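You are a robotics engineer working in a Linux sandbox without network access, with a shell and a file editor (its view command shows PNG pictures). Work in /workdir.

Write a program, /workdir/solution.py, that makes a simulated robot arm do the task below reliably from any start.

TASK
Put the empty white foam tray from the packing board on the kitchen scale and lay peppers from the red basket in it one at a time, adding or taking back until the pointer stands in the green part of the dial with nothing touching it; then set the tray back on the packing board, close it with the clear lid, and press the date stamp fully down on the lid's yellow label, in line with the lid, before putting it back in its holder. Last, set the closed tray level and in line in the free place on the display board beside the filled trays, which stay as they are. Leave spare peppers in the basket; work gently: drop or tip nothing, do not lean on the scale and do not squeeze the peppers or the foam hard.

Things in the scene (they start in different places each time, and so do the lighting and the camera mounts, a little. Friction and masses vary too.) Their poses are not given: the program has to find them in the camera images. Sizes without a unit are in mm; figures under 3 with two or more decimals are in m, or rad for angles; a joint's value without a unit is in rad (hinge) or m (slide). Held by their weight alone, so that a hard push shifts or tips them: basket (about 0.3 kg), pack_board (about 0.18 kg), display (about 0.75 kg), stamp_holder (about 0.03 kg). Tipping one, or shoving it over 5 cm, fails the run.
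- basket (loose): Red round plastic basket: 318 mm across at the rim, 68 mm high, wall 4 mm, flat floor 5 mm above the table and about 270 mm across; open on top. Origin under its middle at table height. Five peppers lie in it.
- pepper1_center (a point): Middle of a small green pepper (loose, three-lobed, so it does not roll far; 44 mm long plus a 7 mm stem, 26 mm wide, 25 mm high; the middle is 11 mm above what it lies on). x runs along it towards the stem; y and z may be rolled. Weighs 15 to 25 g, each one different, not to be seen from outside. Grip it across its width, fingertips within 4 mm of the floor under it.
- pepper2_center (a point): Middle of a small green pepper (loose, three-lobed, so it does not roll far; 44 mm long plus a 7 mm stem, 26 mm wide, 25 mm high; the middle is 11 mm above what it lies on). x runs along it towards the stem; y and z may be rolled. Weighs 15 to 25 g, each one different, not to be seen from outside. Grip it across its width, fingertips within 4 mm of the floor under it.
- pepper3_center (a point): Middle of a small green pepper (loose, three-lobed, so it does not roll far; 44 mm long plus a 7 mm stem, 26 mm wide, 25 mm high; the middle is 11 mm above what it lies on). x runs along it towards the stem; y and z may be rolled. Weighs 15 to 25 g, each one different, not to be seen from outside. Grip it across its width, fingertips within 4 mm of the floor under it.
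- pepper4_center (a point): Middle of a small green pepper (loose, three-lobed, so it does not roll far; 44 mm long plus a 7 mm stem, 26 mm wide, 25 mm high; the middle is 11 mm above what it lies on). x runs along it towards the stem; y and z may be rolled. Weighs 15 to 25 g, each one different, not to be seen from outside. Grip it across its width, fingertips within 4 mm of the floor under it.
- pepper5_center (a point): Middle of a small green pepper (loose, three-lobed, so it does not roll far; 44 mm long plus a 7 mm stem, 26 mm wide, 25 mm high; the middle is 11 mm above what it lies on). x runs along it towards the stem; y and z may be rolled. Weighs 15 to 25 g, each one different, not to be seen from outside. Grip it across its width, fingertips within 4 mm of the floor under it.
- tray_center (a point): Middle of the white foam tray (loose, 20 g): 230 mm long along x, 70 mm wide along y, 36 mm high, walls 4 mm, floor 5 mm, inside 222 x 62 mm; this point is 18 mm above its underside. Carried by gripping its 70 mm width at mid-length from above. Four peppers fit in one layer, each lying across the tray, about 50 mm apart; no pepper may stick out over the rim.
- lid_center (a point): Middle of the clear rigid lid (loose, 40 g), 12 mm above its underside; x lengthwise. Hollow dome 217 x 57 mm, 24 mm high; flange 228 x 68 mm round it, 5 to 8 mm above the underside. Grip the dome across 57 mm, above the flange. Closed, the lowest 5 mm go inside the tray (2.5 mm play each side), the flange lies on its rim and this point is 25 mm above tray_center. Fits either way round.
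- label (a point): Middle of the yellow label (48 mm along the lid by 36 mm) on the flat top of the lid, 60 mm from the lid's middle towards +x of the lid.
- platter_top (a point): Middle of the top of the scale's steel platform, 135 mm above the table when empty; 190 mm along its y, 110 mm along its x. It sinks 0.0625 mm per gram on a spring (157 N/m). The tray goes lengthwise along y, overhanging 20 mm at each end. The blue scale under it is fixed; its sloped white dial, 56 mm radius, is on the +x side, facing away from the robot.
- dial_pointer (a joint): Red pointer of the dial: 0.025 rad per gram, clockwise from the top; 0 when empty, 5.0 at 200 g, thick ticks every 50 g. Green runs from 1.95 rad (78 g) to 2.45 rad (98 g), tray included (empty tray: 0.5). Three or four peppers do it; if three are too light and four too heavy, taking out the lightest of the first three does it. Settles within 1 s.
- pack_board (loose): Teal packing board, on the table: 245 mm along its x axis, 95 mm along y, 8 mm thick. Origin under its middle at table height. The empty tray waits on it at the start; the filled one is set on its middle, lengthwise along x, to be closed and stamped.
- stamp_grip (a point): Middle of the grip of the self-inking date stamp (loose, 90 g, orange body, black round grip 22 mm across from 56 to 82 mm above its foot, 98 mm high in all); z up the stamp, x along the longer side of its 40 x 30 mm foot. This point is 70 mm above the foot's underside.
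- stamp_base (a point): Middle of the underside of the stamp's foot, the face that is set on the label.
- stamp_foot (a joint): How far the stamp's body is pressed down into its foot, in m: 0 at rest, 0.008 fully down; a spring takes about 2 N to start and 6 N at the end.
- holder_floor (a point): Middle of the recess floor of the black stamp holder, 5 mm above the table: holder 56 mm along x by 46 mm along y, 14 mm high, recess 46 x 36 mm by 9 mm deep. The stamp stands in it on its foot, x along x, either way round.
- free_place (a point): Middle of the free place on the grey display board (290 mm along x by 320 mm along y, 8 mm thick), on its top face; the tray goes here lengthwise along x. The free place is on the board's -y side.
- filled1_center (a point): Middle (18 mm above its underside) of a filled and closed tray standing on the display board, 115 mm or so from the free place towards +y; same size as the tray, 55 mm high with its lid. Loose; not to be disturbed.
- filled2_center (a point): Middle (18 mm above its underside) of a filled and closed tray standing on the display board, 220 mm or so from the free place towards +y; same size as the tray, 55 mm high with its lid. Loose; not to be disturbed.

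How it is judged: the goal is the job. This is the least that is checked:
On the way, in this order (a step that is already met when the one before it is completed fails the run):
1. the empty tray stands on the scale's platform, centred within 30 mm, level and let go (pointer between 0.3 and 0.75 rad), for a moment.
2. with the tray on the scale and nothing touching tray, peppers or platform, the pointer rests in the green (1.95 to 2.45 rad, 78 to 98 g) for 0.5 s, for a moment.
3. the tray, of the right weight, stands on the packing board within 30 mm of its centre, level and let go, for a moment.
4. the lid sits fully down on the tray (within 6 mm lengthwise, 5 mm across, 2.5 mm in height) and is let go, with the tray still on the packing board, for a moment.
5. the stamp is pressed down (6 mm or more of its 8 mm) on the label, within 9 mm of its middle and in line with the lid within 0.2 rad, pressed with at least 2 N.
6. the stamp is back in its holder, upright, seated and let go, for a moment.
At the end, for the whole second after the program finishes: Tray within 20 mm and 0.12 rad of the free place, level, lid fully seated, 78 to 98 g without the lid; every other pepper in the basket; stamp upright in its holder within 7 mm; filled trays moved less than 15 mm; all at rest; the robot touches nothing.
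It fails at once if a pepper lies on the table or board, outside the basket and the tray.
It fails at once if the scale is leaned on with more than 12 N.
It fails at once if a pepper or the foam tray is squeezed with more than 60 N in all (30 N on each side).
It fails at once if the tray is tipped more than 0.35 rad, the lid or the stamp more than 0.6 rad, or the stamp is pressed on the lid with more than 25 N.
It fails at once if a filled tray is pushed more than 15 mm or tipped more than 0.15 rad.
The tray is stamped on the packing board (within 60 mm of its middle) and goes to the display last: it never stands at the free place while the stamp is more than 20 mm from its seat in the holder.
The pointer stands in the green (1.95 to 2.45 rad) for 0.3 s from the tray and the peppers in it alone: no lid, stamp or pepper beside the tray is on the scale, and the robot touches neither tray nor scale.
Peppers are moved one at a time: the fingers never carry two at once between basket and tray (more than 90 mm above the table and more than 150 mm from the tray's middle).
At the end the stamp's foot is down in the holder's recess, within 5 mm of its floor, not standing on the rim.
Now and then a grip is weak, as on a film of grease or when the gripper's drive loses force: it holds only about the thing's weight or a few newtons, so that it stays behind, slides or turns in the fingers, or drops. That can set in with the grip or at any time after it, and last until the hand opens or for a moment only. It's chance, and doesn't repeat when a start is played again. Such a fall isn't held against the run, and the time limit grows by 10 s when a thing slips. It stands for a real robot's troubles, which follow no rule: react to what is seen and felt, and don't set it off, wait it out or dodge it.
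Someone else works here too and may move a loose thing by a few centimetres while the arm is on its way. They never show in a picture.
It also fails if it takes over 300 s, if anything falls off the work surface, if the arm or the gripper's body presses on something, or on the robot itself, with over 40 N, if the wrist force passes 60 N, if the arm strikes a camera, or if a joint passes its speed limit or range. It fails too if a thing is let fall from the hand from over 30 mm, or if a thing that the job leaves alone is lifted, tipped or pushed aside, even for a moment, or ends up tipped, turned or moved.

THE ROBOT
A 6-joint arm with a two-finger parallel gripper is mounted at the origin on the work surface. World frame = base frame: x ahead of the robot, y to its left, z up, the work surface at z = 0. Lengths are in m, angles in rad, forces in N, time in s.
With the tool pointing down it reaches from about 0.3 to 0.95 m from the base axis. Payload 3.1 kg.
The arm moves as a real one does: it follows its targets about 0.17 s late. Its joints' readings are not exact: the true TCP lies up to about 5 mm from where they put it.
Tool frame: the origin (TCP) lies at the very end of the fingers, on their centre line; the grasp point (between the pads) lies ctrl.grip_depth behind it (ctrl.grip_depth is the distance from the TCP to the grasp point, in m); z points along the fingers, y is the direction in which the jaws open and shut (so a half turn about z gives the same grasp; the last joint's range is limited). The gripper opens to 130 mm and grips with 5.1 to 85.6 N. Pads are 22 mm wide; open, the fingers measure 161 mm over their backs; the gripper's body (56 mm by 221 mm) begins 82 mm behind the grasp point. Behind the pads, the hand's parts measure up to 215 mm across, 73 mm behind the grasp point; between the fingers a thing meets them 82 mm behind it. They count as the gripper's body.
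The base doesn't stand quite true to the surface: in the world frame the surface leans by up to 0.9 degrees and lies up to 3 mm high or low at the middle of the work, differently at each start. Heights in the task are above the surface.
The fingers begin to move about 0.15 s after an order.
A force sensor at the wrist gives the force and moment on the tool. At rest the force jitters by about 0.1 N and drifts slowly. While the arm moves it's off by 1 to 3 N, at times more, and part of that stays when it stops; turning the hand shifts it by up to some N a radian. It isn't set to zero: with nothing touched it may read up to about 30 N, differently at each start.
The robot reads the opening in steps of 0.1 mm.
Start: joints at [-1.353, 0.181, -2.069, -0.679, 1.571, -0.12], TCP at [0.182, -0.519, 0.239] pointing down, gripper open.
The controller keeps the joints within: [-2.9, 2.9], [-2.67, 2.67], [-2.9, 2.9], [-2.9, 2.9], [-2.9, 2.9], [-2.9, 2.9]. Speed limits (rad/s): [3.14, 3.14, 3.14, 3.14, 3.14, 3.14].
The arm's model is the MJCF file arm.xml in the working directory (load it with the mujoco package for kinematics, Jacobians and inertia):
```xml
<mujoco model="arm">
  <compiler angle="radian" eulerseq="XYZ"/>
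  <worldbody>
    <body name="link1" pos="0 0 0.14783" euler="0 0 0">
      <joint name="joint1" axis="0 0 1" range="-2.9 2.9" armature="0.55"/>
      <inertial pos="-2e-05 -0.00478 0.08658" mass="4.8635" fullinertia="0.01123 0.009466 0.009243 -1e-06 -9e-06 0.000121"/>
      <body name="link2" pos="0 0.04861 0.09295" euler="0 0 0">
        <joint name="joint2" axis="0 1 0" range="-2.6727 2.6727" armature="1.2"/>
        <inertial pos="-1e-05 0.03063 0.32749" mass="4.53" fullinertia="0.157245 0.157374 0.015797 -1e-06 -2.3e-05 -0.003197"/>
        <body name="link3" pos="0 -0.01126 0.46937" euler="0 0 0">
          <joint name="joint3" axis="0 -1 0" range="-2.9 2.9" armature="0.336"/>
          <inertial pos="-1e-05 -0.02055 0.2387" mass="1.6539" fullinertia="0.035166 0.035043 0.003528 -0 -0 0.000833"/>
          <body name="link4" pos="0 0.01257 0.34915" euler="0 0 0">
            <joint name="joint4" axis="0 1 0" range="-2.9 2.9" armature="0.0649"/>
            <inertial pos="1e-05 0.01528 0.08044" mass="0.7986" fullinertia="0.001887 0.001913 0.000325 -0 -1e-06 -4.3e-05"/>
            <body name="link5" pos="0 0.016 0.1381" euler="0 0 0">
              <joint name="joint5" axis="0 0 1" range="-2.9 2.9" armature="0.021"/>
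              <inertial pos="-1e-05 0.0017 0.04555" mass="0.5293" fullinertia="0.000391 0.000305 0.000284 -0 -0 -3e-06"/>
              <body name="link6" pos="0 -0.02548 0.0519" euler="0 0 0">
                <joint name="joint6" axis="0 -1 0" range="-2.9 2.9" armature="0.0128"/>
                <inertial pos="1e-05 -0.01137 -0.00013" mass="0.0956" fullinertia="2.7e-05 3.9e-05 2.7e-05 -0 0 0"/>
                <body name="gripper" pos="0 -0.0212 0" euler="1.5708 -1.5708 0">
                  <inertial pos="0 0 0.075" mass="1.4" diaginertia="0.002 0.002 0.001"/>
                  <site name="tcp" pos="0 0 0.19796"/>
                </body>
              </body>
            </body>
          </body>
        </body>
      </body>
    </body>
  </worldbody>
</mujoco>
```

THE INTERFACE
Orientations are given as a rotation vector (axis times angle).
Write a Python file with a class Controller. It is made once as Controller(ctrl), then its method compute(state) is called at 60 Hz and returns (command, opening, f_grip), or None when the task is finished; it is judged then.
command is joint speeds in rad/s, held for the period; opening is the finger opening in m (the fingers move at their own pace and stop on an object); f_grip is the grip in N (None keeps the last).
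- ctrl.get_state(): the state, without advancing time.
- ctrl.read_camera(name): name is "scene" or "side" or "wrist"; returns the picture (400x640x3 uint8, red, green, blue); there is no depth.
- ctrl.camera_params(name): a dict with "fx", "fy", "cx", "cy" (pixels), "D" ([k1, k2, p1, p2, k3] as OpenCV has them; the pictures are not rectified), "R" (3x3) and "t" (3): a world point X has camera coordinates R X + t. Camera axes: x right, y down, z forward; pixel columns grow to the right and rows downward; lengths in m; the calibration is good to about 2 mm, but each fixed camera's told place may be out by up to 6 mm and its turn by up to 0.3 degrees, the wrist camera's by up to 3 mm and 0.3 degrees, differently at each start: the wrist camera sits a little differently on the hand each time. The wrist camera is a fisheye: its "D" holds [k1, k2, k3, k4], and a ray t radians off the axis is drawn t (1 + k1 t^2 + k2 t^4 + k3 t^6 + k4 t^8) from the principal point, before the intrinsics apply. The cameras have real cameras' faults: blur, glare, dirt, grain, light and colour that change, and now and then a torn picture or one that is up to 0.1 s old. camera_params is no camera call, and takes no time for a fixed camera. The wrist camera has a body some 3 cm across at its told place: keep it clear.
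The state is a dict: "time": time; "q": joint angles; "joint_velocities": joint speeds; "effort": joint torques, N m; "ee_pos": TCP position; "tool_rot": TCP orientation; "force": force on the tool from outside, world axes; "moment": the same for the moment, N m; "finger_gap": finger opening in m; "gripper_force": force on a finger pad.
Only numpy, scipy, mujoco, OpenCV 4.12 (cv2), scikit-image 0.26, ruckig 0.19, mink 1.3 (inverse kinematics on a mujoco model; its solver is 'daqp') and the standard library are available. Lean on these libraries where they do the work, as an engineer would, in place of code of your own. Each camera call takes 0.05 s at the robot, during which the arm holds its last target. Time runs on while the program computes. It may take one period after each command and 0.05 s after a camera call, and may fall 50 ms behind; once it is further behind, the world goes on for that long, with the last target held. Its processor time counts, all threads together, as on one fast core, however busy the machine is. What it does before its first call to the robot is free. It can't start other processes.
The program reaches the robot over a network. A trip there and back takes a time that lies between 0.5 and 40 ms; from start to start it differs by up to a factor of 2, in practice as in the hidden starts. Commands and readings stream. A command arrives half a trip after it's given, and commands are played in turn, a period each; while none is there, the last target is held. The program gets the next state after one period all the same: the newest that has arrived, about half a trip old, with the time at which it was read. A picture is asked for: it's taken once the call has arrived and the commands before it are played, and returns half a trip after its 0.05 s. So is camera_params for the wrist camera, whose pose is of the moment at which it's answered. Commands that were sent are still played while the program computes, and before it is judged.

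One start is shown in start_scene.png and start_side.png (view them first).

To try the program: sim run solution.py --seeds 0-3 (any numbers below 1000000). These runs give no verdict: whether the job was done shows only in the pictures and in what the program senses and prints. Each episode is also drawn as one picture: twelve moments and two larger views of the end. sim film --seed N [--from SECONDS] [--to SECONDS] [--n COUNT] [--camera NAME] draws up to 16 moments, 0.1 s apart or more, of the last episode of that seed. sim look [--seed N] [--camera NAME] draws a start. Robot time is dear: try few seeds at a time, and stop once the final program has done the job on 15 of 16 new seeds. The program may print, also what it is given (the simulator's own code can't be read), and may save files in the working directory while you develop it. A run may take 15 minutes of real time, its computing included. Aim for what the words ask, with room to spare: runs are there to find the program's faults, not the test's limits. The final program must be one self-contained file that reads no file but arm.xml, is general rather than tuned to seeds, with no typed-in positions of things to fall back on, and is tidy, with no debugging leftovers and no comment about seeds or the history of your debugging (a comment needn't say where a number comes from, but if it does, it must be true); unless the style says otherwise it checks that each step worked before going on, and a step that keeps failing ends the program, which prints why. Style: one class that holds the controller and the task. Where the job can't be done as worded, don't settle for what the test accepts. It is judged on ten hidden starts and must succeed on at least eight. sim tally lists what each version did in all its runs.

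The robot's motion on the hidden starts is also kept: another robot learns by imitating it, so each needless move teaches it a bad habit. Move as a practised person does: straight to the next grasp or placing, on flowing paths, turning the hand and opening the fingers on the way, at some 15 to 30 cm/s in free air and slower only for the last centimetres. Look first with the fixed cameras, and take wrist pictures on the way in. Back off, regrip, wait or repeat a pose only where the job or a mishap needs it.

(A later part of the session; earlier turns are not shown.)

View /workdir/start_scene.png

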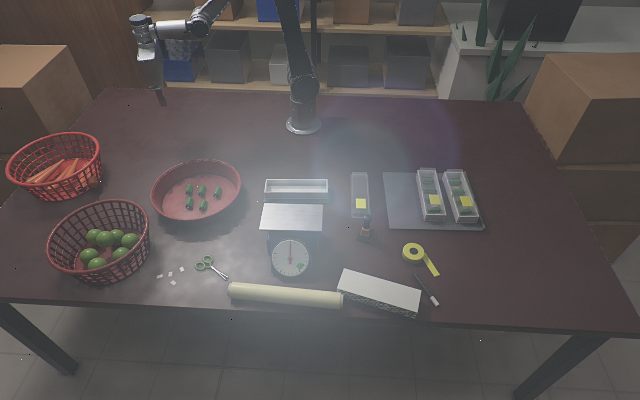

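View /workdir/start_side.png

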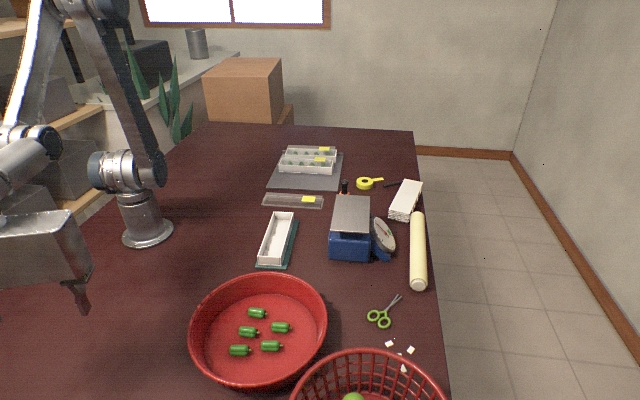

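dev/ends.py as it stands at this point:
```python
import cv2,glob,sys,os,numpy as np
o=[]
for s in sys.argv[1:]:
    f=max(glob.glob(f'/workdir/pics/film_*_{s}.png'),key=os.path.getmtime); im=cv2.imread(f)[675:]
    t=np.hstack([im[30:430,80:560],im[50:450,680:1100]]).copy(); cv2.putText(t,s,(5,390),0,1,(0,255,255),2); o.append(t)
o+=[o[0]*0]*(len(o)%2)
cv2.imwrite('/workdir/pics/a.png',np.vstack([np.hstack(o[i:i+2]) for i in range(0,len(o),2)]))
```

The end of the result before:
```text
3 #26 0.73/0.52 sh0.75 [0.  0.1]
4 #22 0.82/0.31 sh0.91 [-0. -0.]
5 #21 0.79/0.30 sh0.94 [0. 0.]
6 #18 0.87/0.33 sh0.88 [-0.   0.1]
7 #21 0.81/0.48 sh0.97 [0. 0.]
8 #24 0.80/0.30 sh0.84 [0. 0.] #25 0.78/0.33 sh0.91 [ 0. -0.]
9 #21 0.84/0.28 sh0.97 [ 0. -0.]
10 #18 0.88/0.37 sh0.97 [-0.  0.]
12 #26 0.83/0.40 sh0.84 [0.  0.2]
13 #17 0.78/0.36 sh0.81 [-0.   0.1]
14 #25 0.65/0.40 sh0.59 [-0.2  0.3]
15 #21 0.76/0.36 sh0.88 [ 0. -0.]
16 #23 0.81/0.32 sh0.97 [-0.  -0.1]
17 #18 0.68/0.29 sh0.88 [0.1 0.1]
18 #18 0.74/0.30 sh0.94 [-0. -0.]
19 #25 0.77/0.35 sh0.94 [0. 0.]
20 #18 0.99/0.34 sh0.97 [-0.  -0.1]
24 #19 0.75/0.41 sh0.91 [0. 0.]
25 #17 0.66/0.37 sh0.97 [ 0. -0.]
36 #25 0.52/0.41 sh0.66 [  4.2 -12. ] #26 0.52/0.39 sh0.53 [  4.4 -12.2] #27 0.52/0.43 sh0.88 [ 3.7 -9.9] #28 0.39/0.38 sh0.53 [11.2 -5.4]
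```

```bash
cd /workdir; awk 'length>106{print FNR": "length}' solution.py; sim run solution.py --seeds 36-41 | grep -v drawn; python dev/ends.py 36 37 38 39 40 41
```

View /workdir/pics/a.png

```text
seed 36: ran (89.48 s, 0.65 s of it while the program computed)
  peaks (forces smoothed over 0.04 s; joint_speed as a share of its limit): {'wrist_N': 15.38, 'joint_speed': 0.49}
  printed:
    Done: 3 peppers, 86.1 g, closed, stamped and on display.
seed 37: ran (71.93 s, 0.66 s of it while the program computed)
  peaks (forces smoothed over 0.04 s; joint_speed as a share of its limit): {'wrist_N': 13.56, 'joint_speed': 0.56}
  printed:
    43.3 s, closing the tray: the tray is hard to see, going by where it was left
    52.9 s, stamping the label: the label is hard to see, going by where it was left
    Done: 3 peppers, 83.6 g, closed, stamped and on display.
seed 38: ran (81.78 s, 0.55 s of it while the program computed)
  peaks (forces smoothed over 0.04 s; joint_speed as a share of its limit): {'wrist_N': 14.03, 'joint_speed': 0.57}; upsets: ['lid was moved 34 mm at 4.5 s']
  printed:
    Done: 4 peppers, 95.2 g, closed, stamped and on display.
seed 39: ran (80.58 s, 0.47 s of it while the program computed)
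  peaks (forces smoothed over 0.04 s; joint_speed as a share of its limit): {'wrist_N': 13.92, 'joint_speed': 0.46}
  printed:
    Done: 4 peppers, 94.8 g, closed, stamped and on display.
seed 40: ran (71.44 s, 0.57 s of it while the program computed)
  peaks (forces smoothed over 0.04 s; joint_speed as a share of its limit): {'wrist_N': 14.16, 'joint_speed': 0.48}
  printed:
    Done: 3 peppers, 86.1 g, closed, stamped and on display.
seed 41: ran (88.38 s, 0.55 s of it while the program computed)
  peaks (forces smoothed over 0.04 s; joint_speed as a share of its limit): {'wrist_N': 13.12, 'joint_speed': 0.54}; upsets: ['lid was moved 15 mm at 3.6 s']
  printed:
    35.8 s, weighing out the peppers: the pepper slipped from the fingers
    Done: 4 peppers, 92.9 g, closed, stamped and on display.
6 run
```

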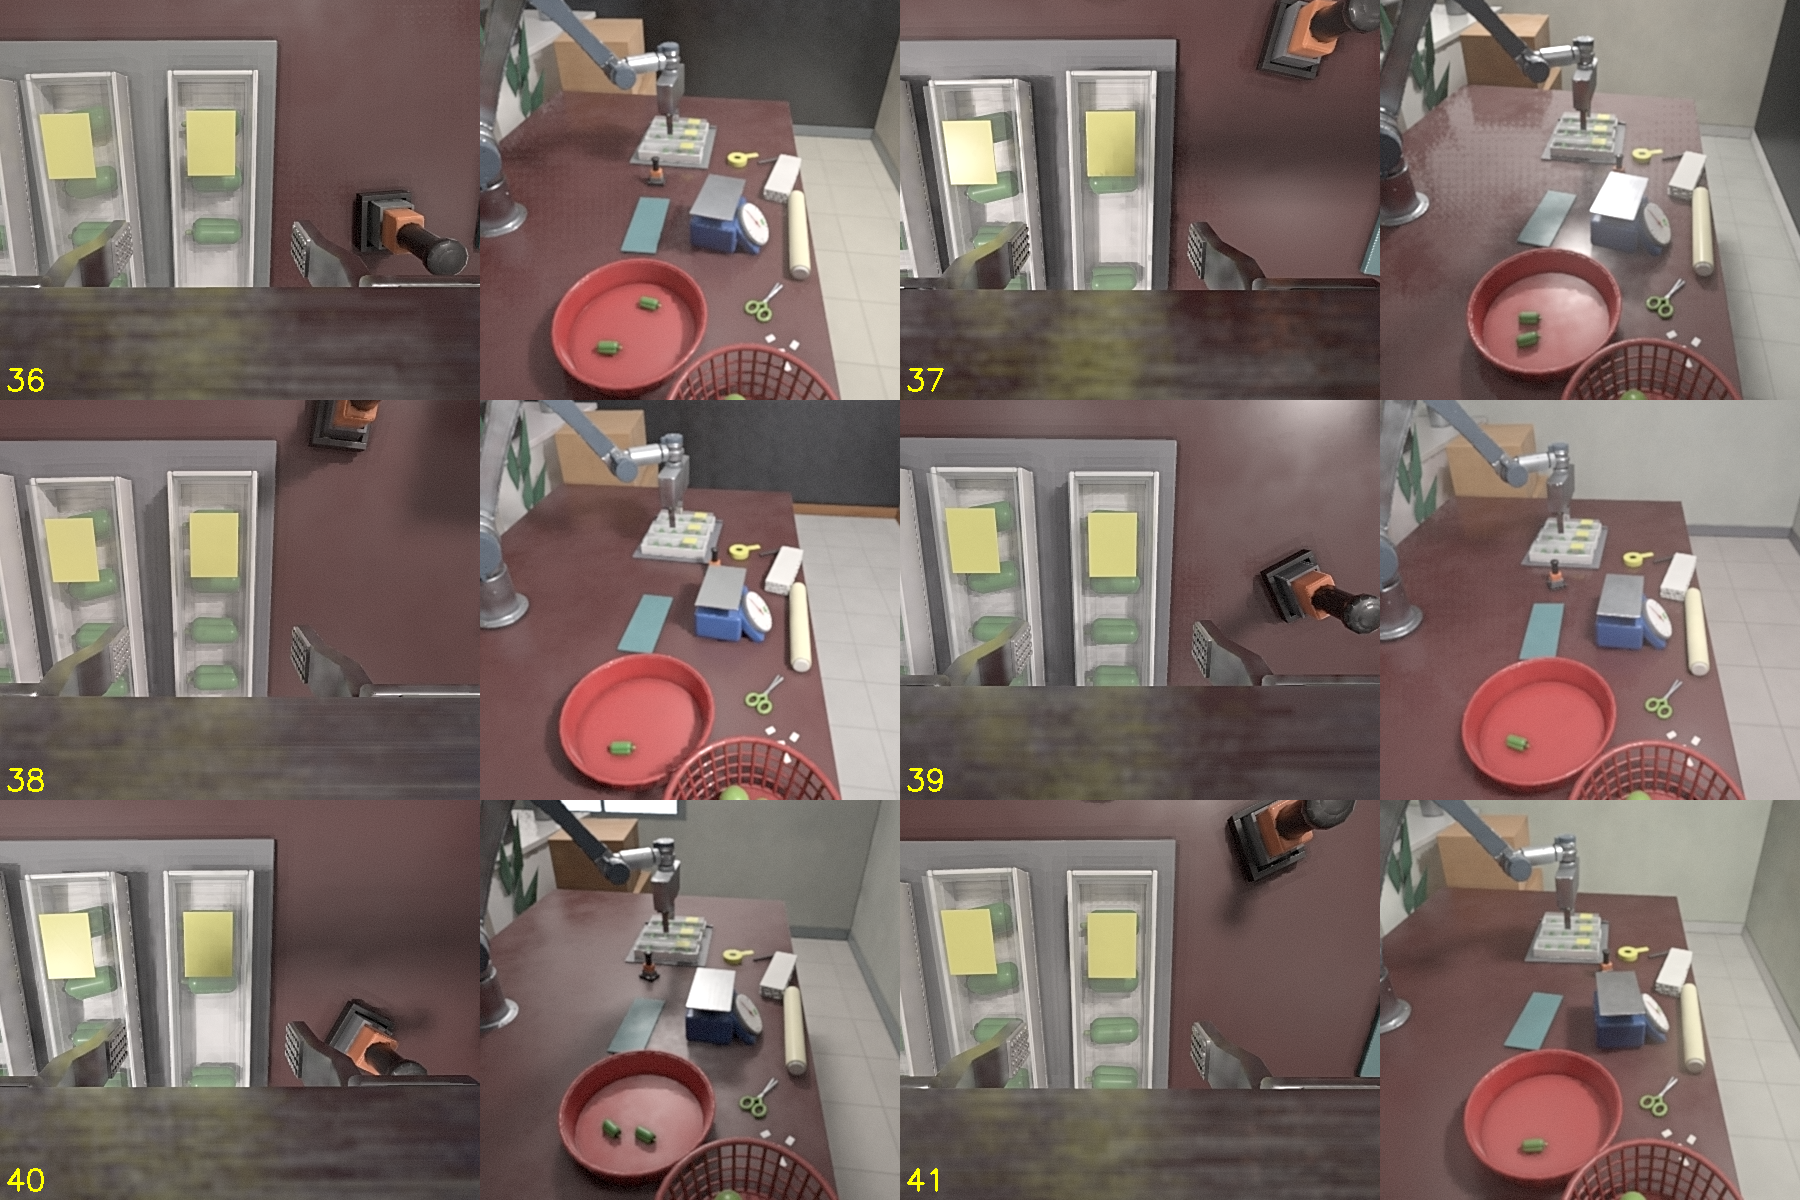

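```bash
cd /workdir; sim run solution.py --seeds 42-47 | grep -v drawn; python dev/ends.py 42 43 44 45 46 47
```

View /workdir/pics/a.png

```text
seed 42: ran (75.19 s, 0.43 s of it while the program computed)
  peaks (forces smoothed over 0.04 s; joint_speed as a share of its limit): {'wrist_N': 14.65, 'joint_speed': 0.53}
  printed:
    20.1 s, weighing out the peppers: the pepper slipped from the fingers
    Done: 3 peppers, 82.2 g, closed, stamped and on display.
seed 43: ran (90.98 s, 0.62 s of it while the program computed)
  peaks (forces smoothed over 0.04 s; joint_speed as a share of its limit): {'wrist_N': 14.76, 'joint_speed': 0.5}
  printed:
    Done: 3 peppers, 83.1 g, closed, stamped and on display.
seed 44: ran (74.04 s, 0.67 s of it while the program computed)
  peaks (forces smoothed over 0.04 s; joint_speed as a share of its limit): {'wrist_N': 14.27, 'joint_speed': 0.57}
  printed:
    Done: 3 peppers, 83.7 g, closed, stamped and on display.
seed 45: ran (72.97 s, 0.66 s of it while the program computed)
  peaks (forces smoothed over 0.04 s; joint_speed as a share of its limit): {'wrist_N': 13.75, 'joint_speed': 0.59}
  printed:
    Done: 3 peppers, 80.9 g, closed, stamped and on display.
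seed 46: ran (71.85 s, 0.72 s of it while the program computed)
  peaks (forces smoothed over 0.04 s; joint_speed as a share of its limit): {'wrist_N': 13.11, 'joint_speed': 0.57}
  printed:
    Done: 3 peppers, 79.1 g, closed, stamped and on display.
seed 47: ran (72.33 s, 0.78 s of it while the program computed)
  peaks (forces smoothed over 0.04 s; joint_speed as a share of its limit): {'wrist_N': 14.75, 'joint_speed': 0.48}
  printed:
    Done: 3 peppers, 93.4 g, closed, stamped and on display.
6 run
```

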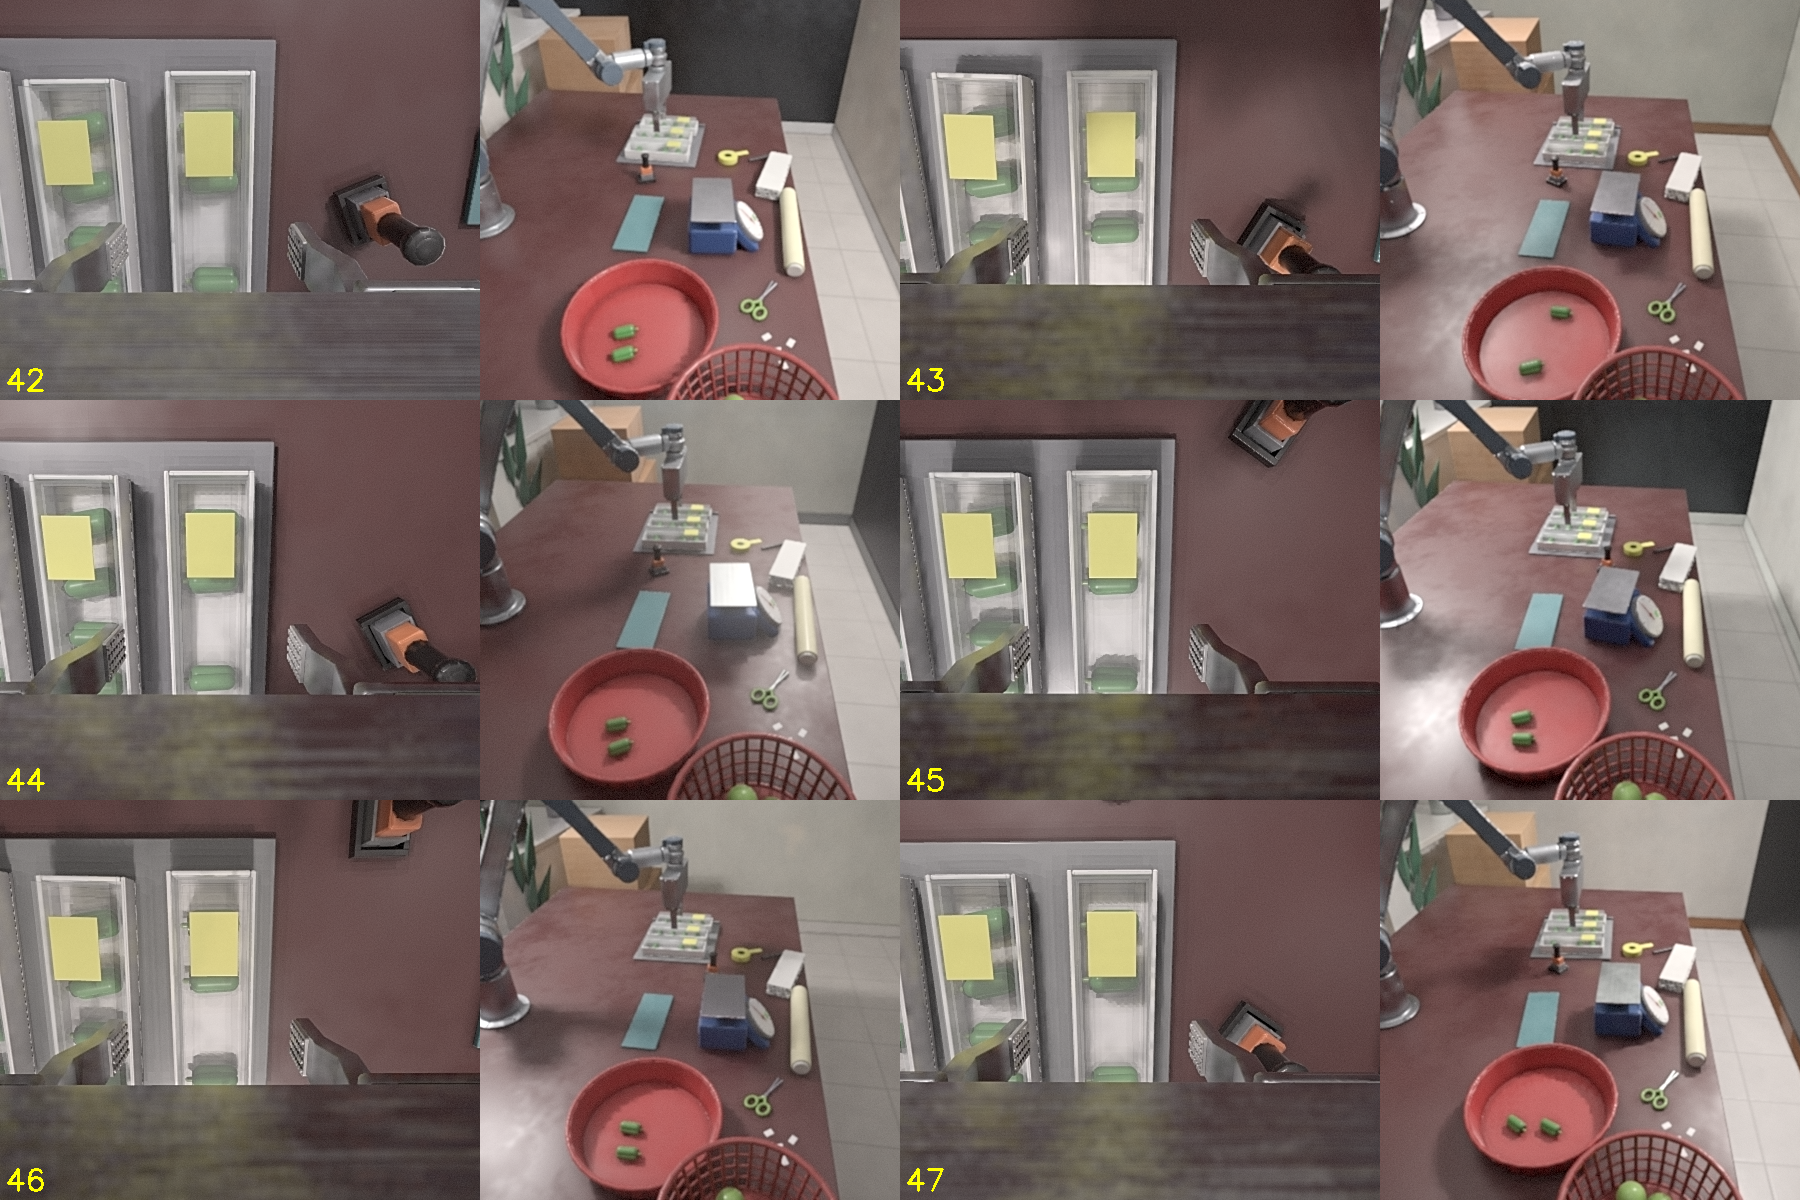

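```bash
cd /workdir; sim run solution.py --seeds 48-53 | grep -v drawn; python dev/ends.py 48 49 50 51 52 53; sim tally | tail -30 | cut -c1-220
```

View /workdir/pics/a.png

```text
seed 48: ran (76.52 s, 0.68 s of it while the program computed)
  peaks (forces smoothed over 0.04 s; joint_speed as a share of its limit): {'wrist_N': 13.46, 'joint_speed': 0.54}; upsets: ['lid was moved 16 mm at 25.2 s']
  printed:
    19.8 s, weighing out the peppers: the pepper slipped from the fingers
    Done: 3 peppers, 83.8 g, closed, stamped and on display.
seed 49: ran (85.18 s, 0.72 s of it while the program computed)
  peaks (forces smoothed over 0.04 s; joint_speed as a share of its limit): {'wrist_N': 12.32, 'joint_speed': 0.54}; upsets: ['lid was moved 26 mm at 52.6 s']
  printed:
    45.4 s, putting the tray on the packing board: the tray slipped from the fingers
    Done: 4 peppers, 90.2 g, closed, stamped and on display.
seed 50: ran (71.97 s, 0.76 s of it while the program computed)
  peaks (forces smoothed over 0.04 s; joint_speed as a share of its limit): {'wrist_N': 13.34, 'joint_speed': 0.58}
  printed:
    Done: 3 peppers, 81.5 g, closed, stamped and on display.
seed 51: ran (85.3 s, 0.62 s of it while the program computed)
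  peaks (forces smoothed over 0.04 s; joint_speed as a share of its limit): {'wrist_N': 14.01, 'joint_speed': 0.49}
  printed:
    29.1 s, weighing out the peppers: the last pepper is not in the tray
    Done: 3 peppers, 96.2 g, closed, stamped and on display.
seed 52: ran (71.32 s, 0.57 s of it while the program computed)
  peaks (forces smoothed over 0.04 s; joint_speed as a share of its limit): {'wrist_N': 13.23, 'joint_speed': 0.48}
  printed:
    Done: 3 peppers, 83.6 g, closed, stamped and on display.
seed 53: ran (82.63 s, 0.72 s of it while the program computed)
  peaks (forces smoothed over 0.04 s; joint_speed as a share of its limit): {'wrist_N': 15.96, 'joint_speed': 0.59}
  printed:
    62.7 s, stamping the label: the label is hard to see, going by where it was left
    Done: 4 peppers, 89.2 g, closed, stamped and on display.
6 run
versions 1-8: 18 runs
version 9, dev/rec.py: 1 runs, on seeds 2; peak wrist force 13 N, highest fall 1 mm, largest shift of a thing to be left alone 0 mm
version 10, dev/rec.py: 4 runs, on seeds 3-6; peak wrist force 17 N, highest fall 1 mm, largest shift of a thing to be left alone 0 mm
version 11, dev/rec.py: 4 runs, on seeds 7-10; peak wrist force 14 N, highest fall 1 mm, largest shift of a thing to be left alone 0 mm
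version 12, dev/rec.py: 1 runs, on seeds 11; peak wrist force 35 N, highest fall 112 mm, largest shift of a thing to be left alone 0 mm
version 13, dev/rec.py: 8 runs, on seeds 12-19; peak wrist force 17 N, highest fall 1 mm, largest shift of a thing to be left alone 0 mm
version 14, dev/rec.py: 2 runs, on seeds 20,24; peak wrist force 13 N, highest fall 4 mm, largest shift of a thing to be left alone 0 mm
version 15, solution.py: 4 runs, on seeds 21-24; peak wrist force 18 N, highest fall 3 mm, largest shift of a thing to be left alone 0 mm
version 16, dev/rec.py: 2 runs, on seeds 24-25; peak wrist force 14 N, highest fall 1 mm, largest shift of a thing to be left alone 0 mm
version 17, solution.py: 12 runs, on seeds 26-37; peak wrist force 16 N, highest fall 1 mm, largest shift of a thing to be left alone 0 mm
version 18, dev/probe_sv.py: 12 runs, on seeds 26-37; peak wrist force 0 N, highest fall 0 mm, largest shift of a thing to be left alone 0 mm
version 19, dev/rec.py: 1 runs, on seeds 36; peak wrist force 16 N, highest fall 1 mm, largest shift of a thing to be left alone 0 mm
version 20, solution.py as it stands: 18 runs, on seeds 36-53; peak wrist force 16 N, highest fall 4 mm, largest shift of a thing to be left alone 0 mm
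```

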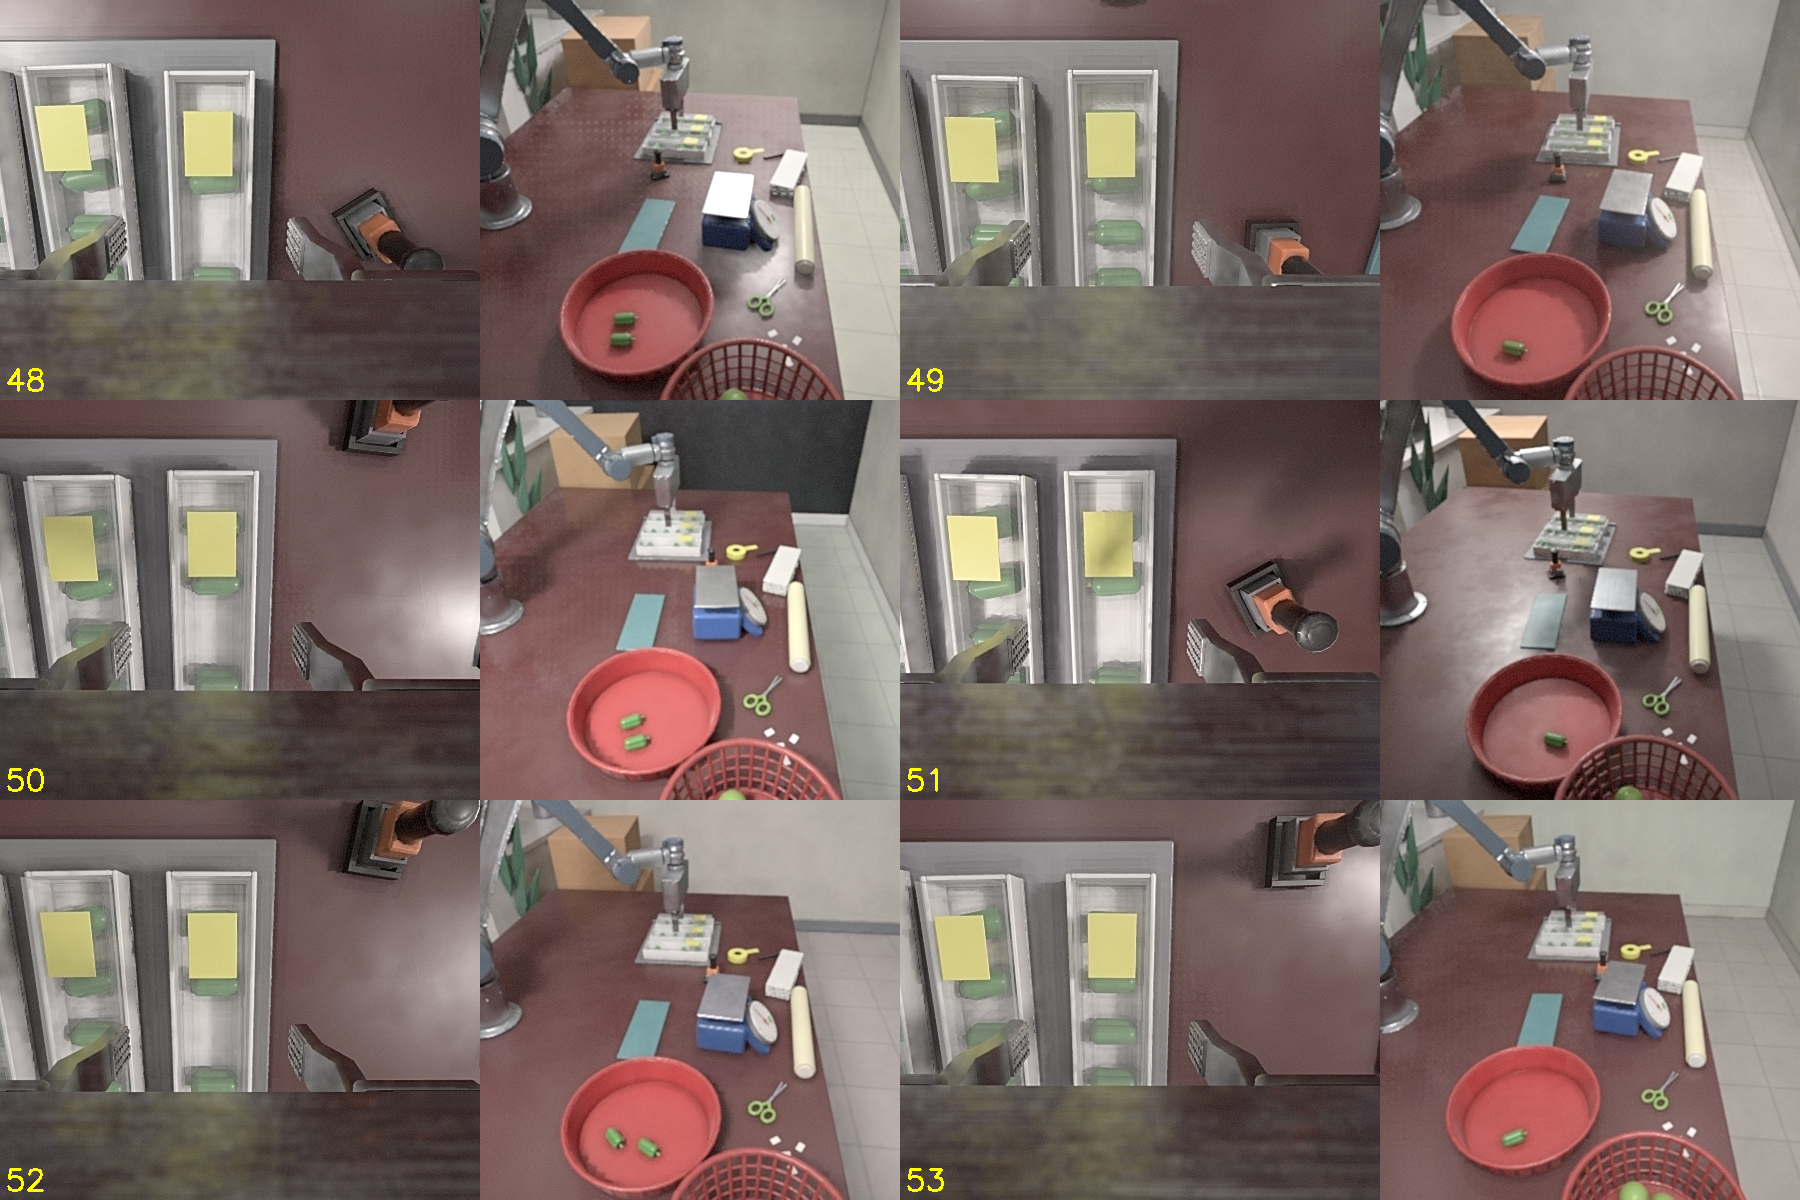

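```bash
cd /workdir; f=$(sim film --seed 51 --from 13 --to 46 --n 16 --camera wrist | sed 's/picture: //'); g=$(sim film --seed 51 --from 17.5 --to 26.5 --n 16 --camera wrist | sed 's/picture: //'); cp $f pics/a.png; cp $g pics/b.png
```

View /workdir/pics/a.png

View /workdir/pics/b.png

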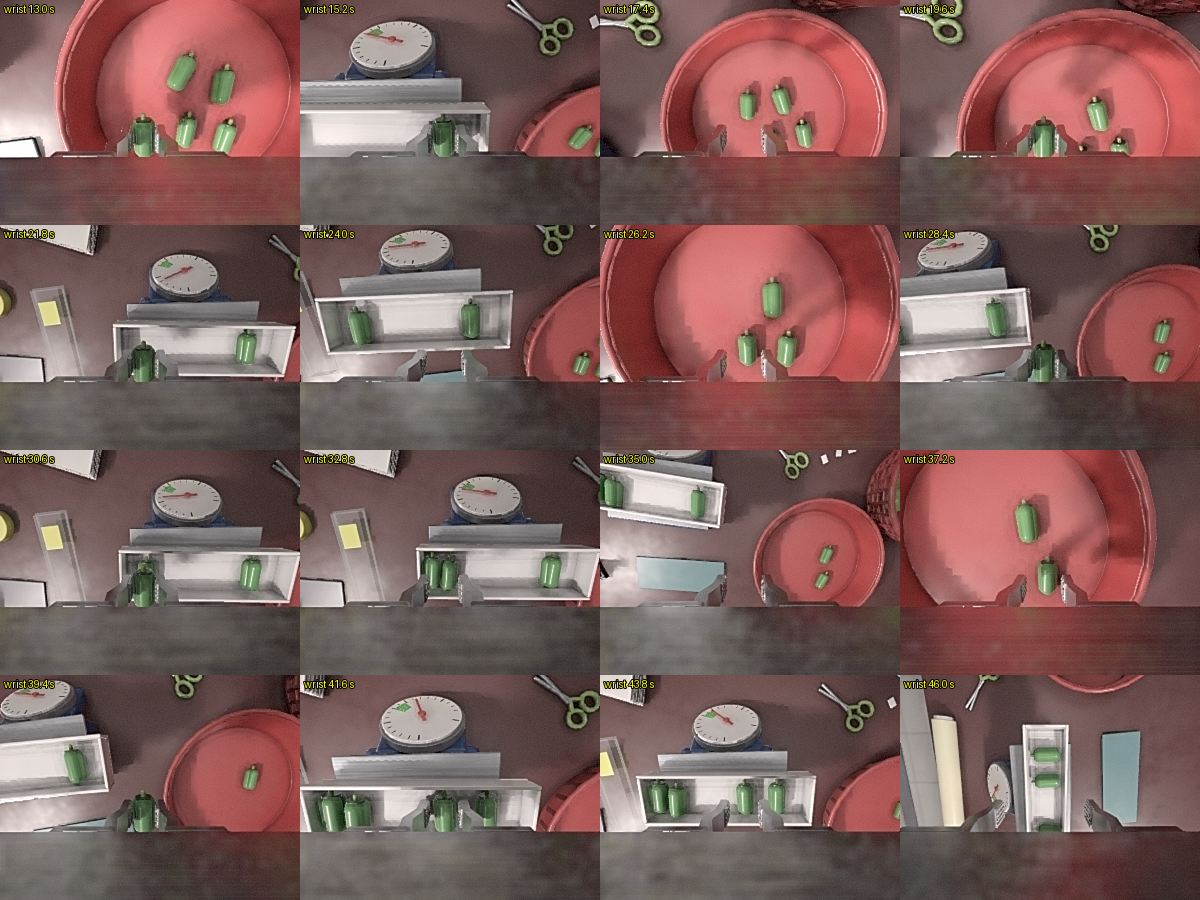

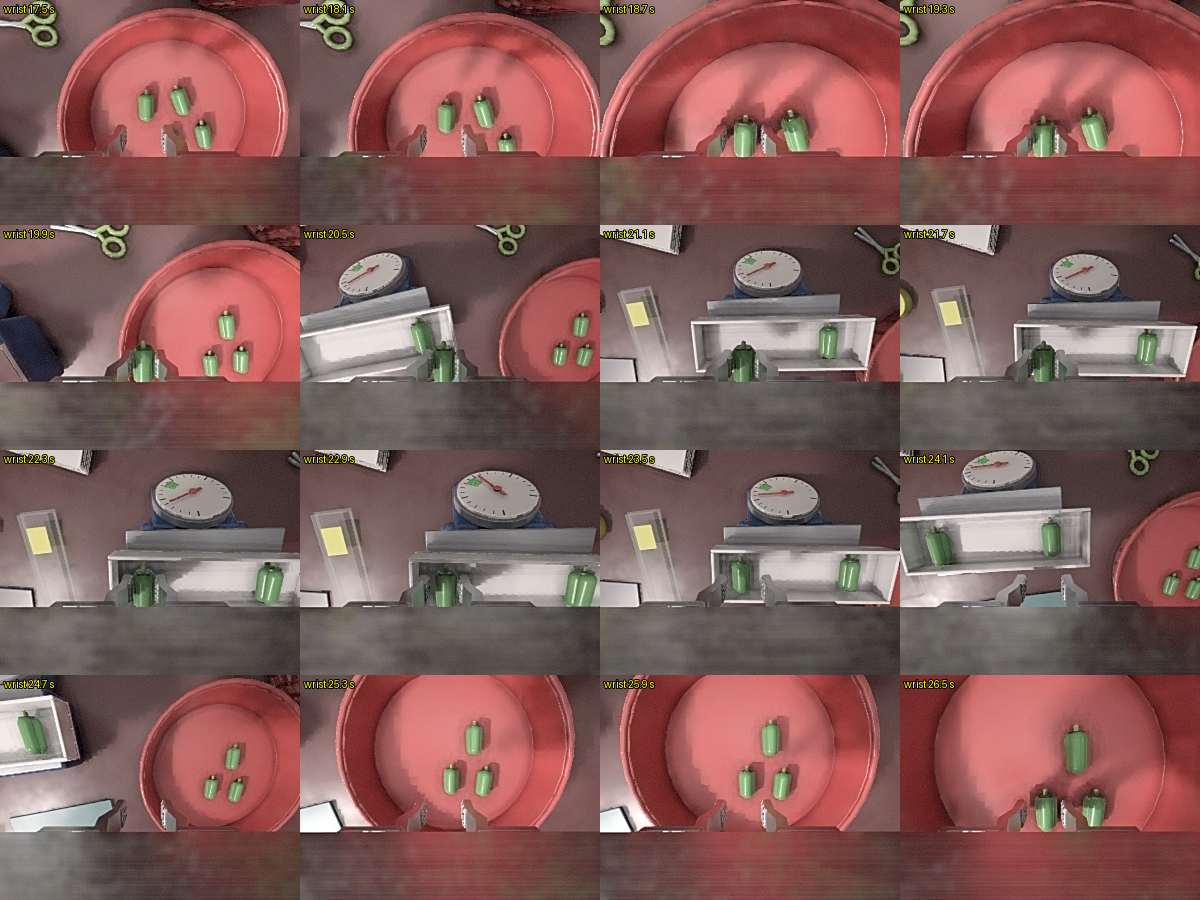

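```bash
cd /workdir; f=$(sim film --seed 51 --from 30.7 --to 32.6 --n 16 --camera wrist | sed 's/picture: //'); cp $f pics/a.png; grep -niE "seed|debug|todo|open\(" solution.py; grep -c "^class " solution.py; grep -n "^import\|^from" solution.py
```

View /workdir/pics/a.png

```text
1
7:from collections import Counter, deque, namedtuple
8:from functools import partial
9:from types import SimpleNamespace
11:import cv2
12:import mujoco
13:import numpy as np
14:import ruckig
15:from scipy.ndimage import binary_fill_holes
16:from scipy.optimize import least_squares
17:from scipy.spatial.distance import cdist
18:from scipy.spatial.transform import Rotation
```

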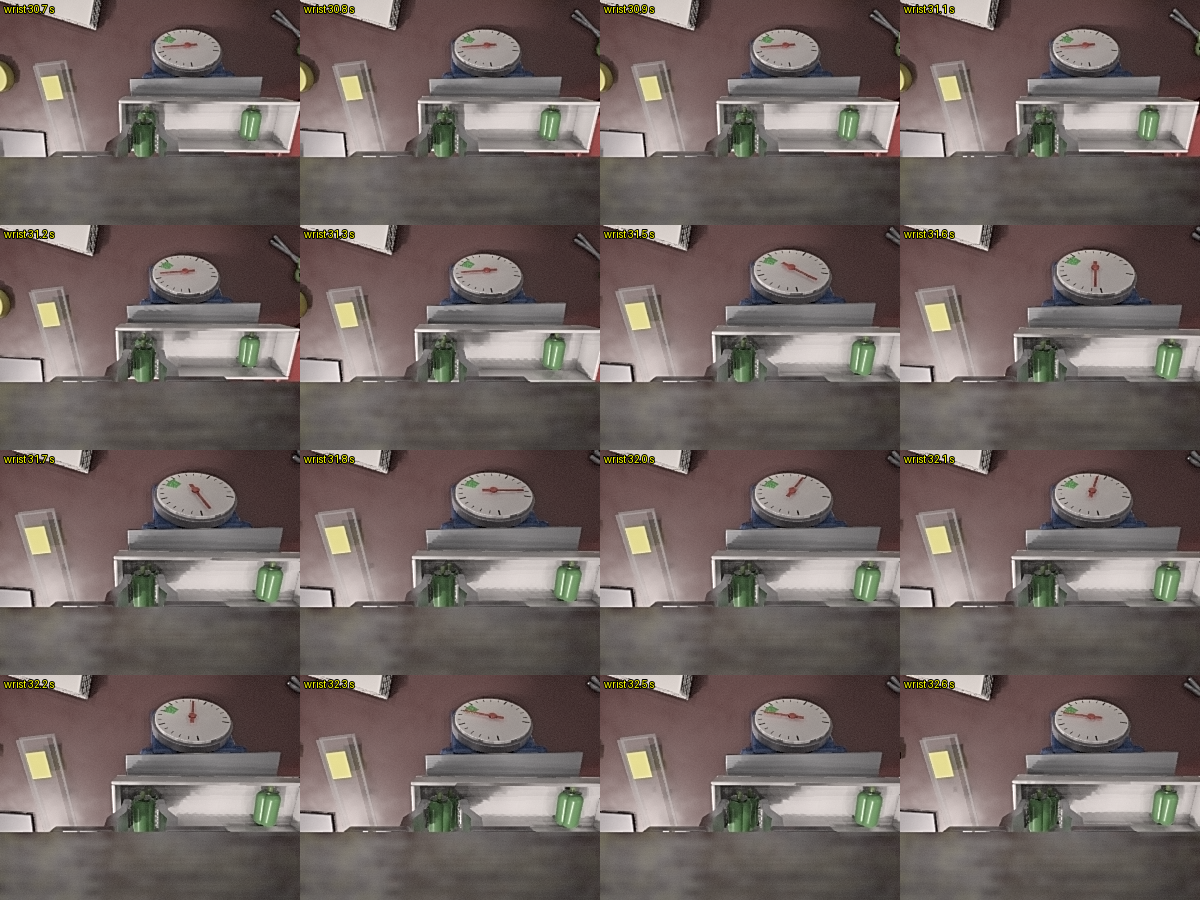

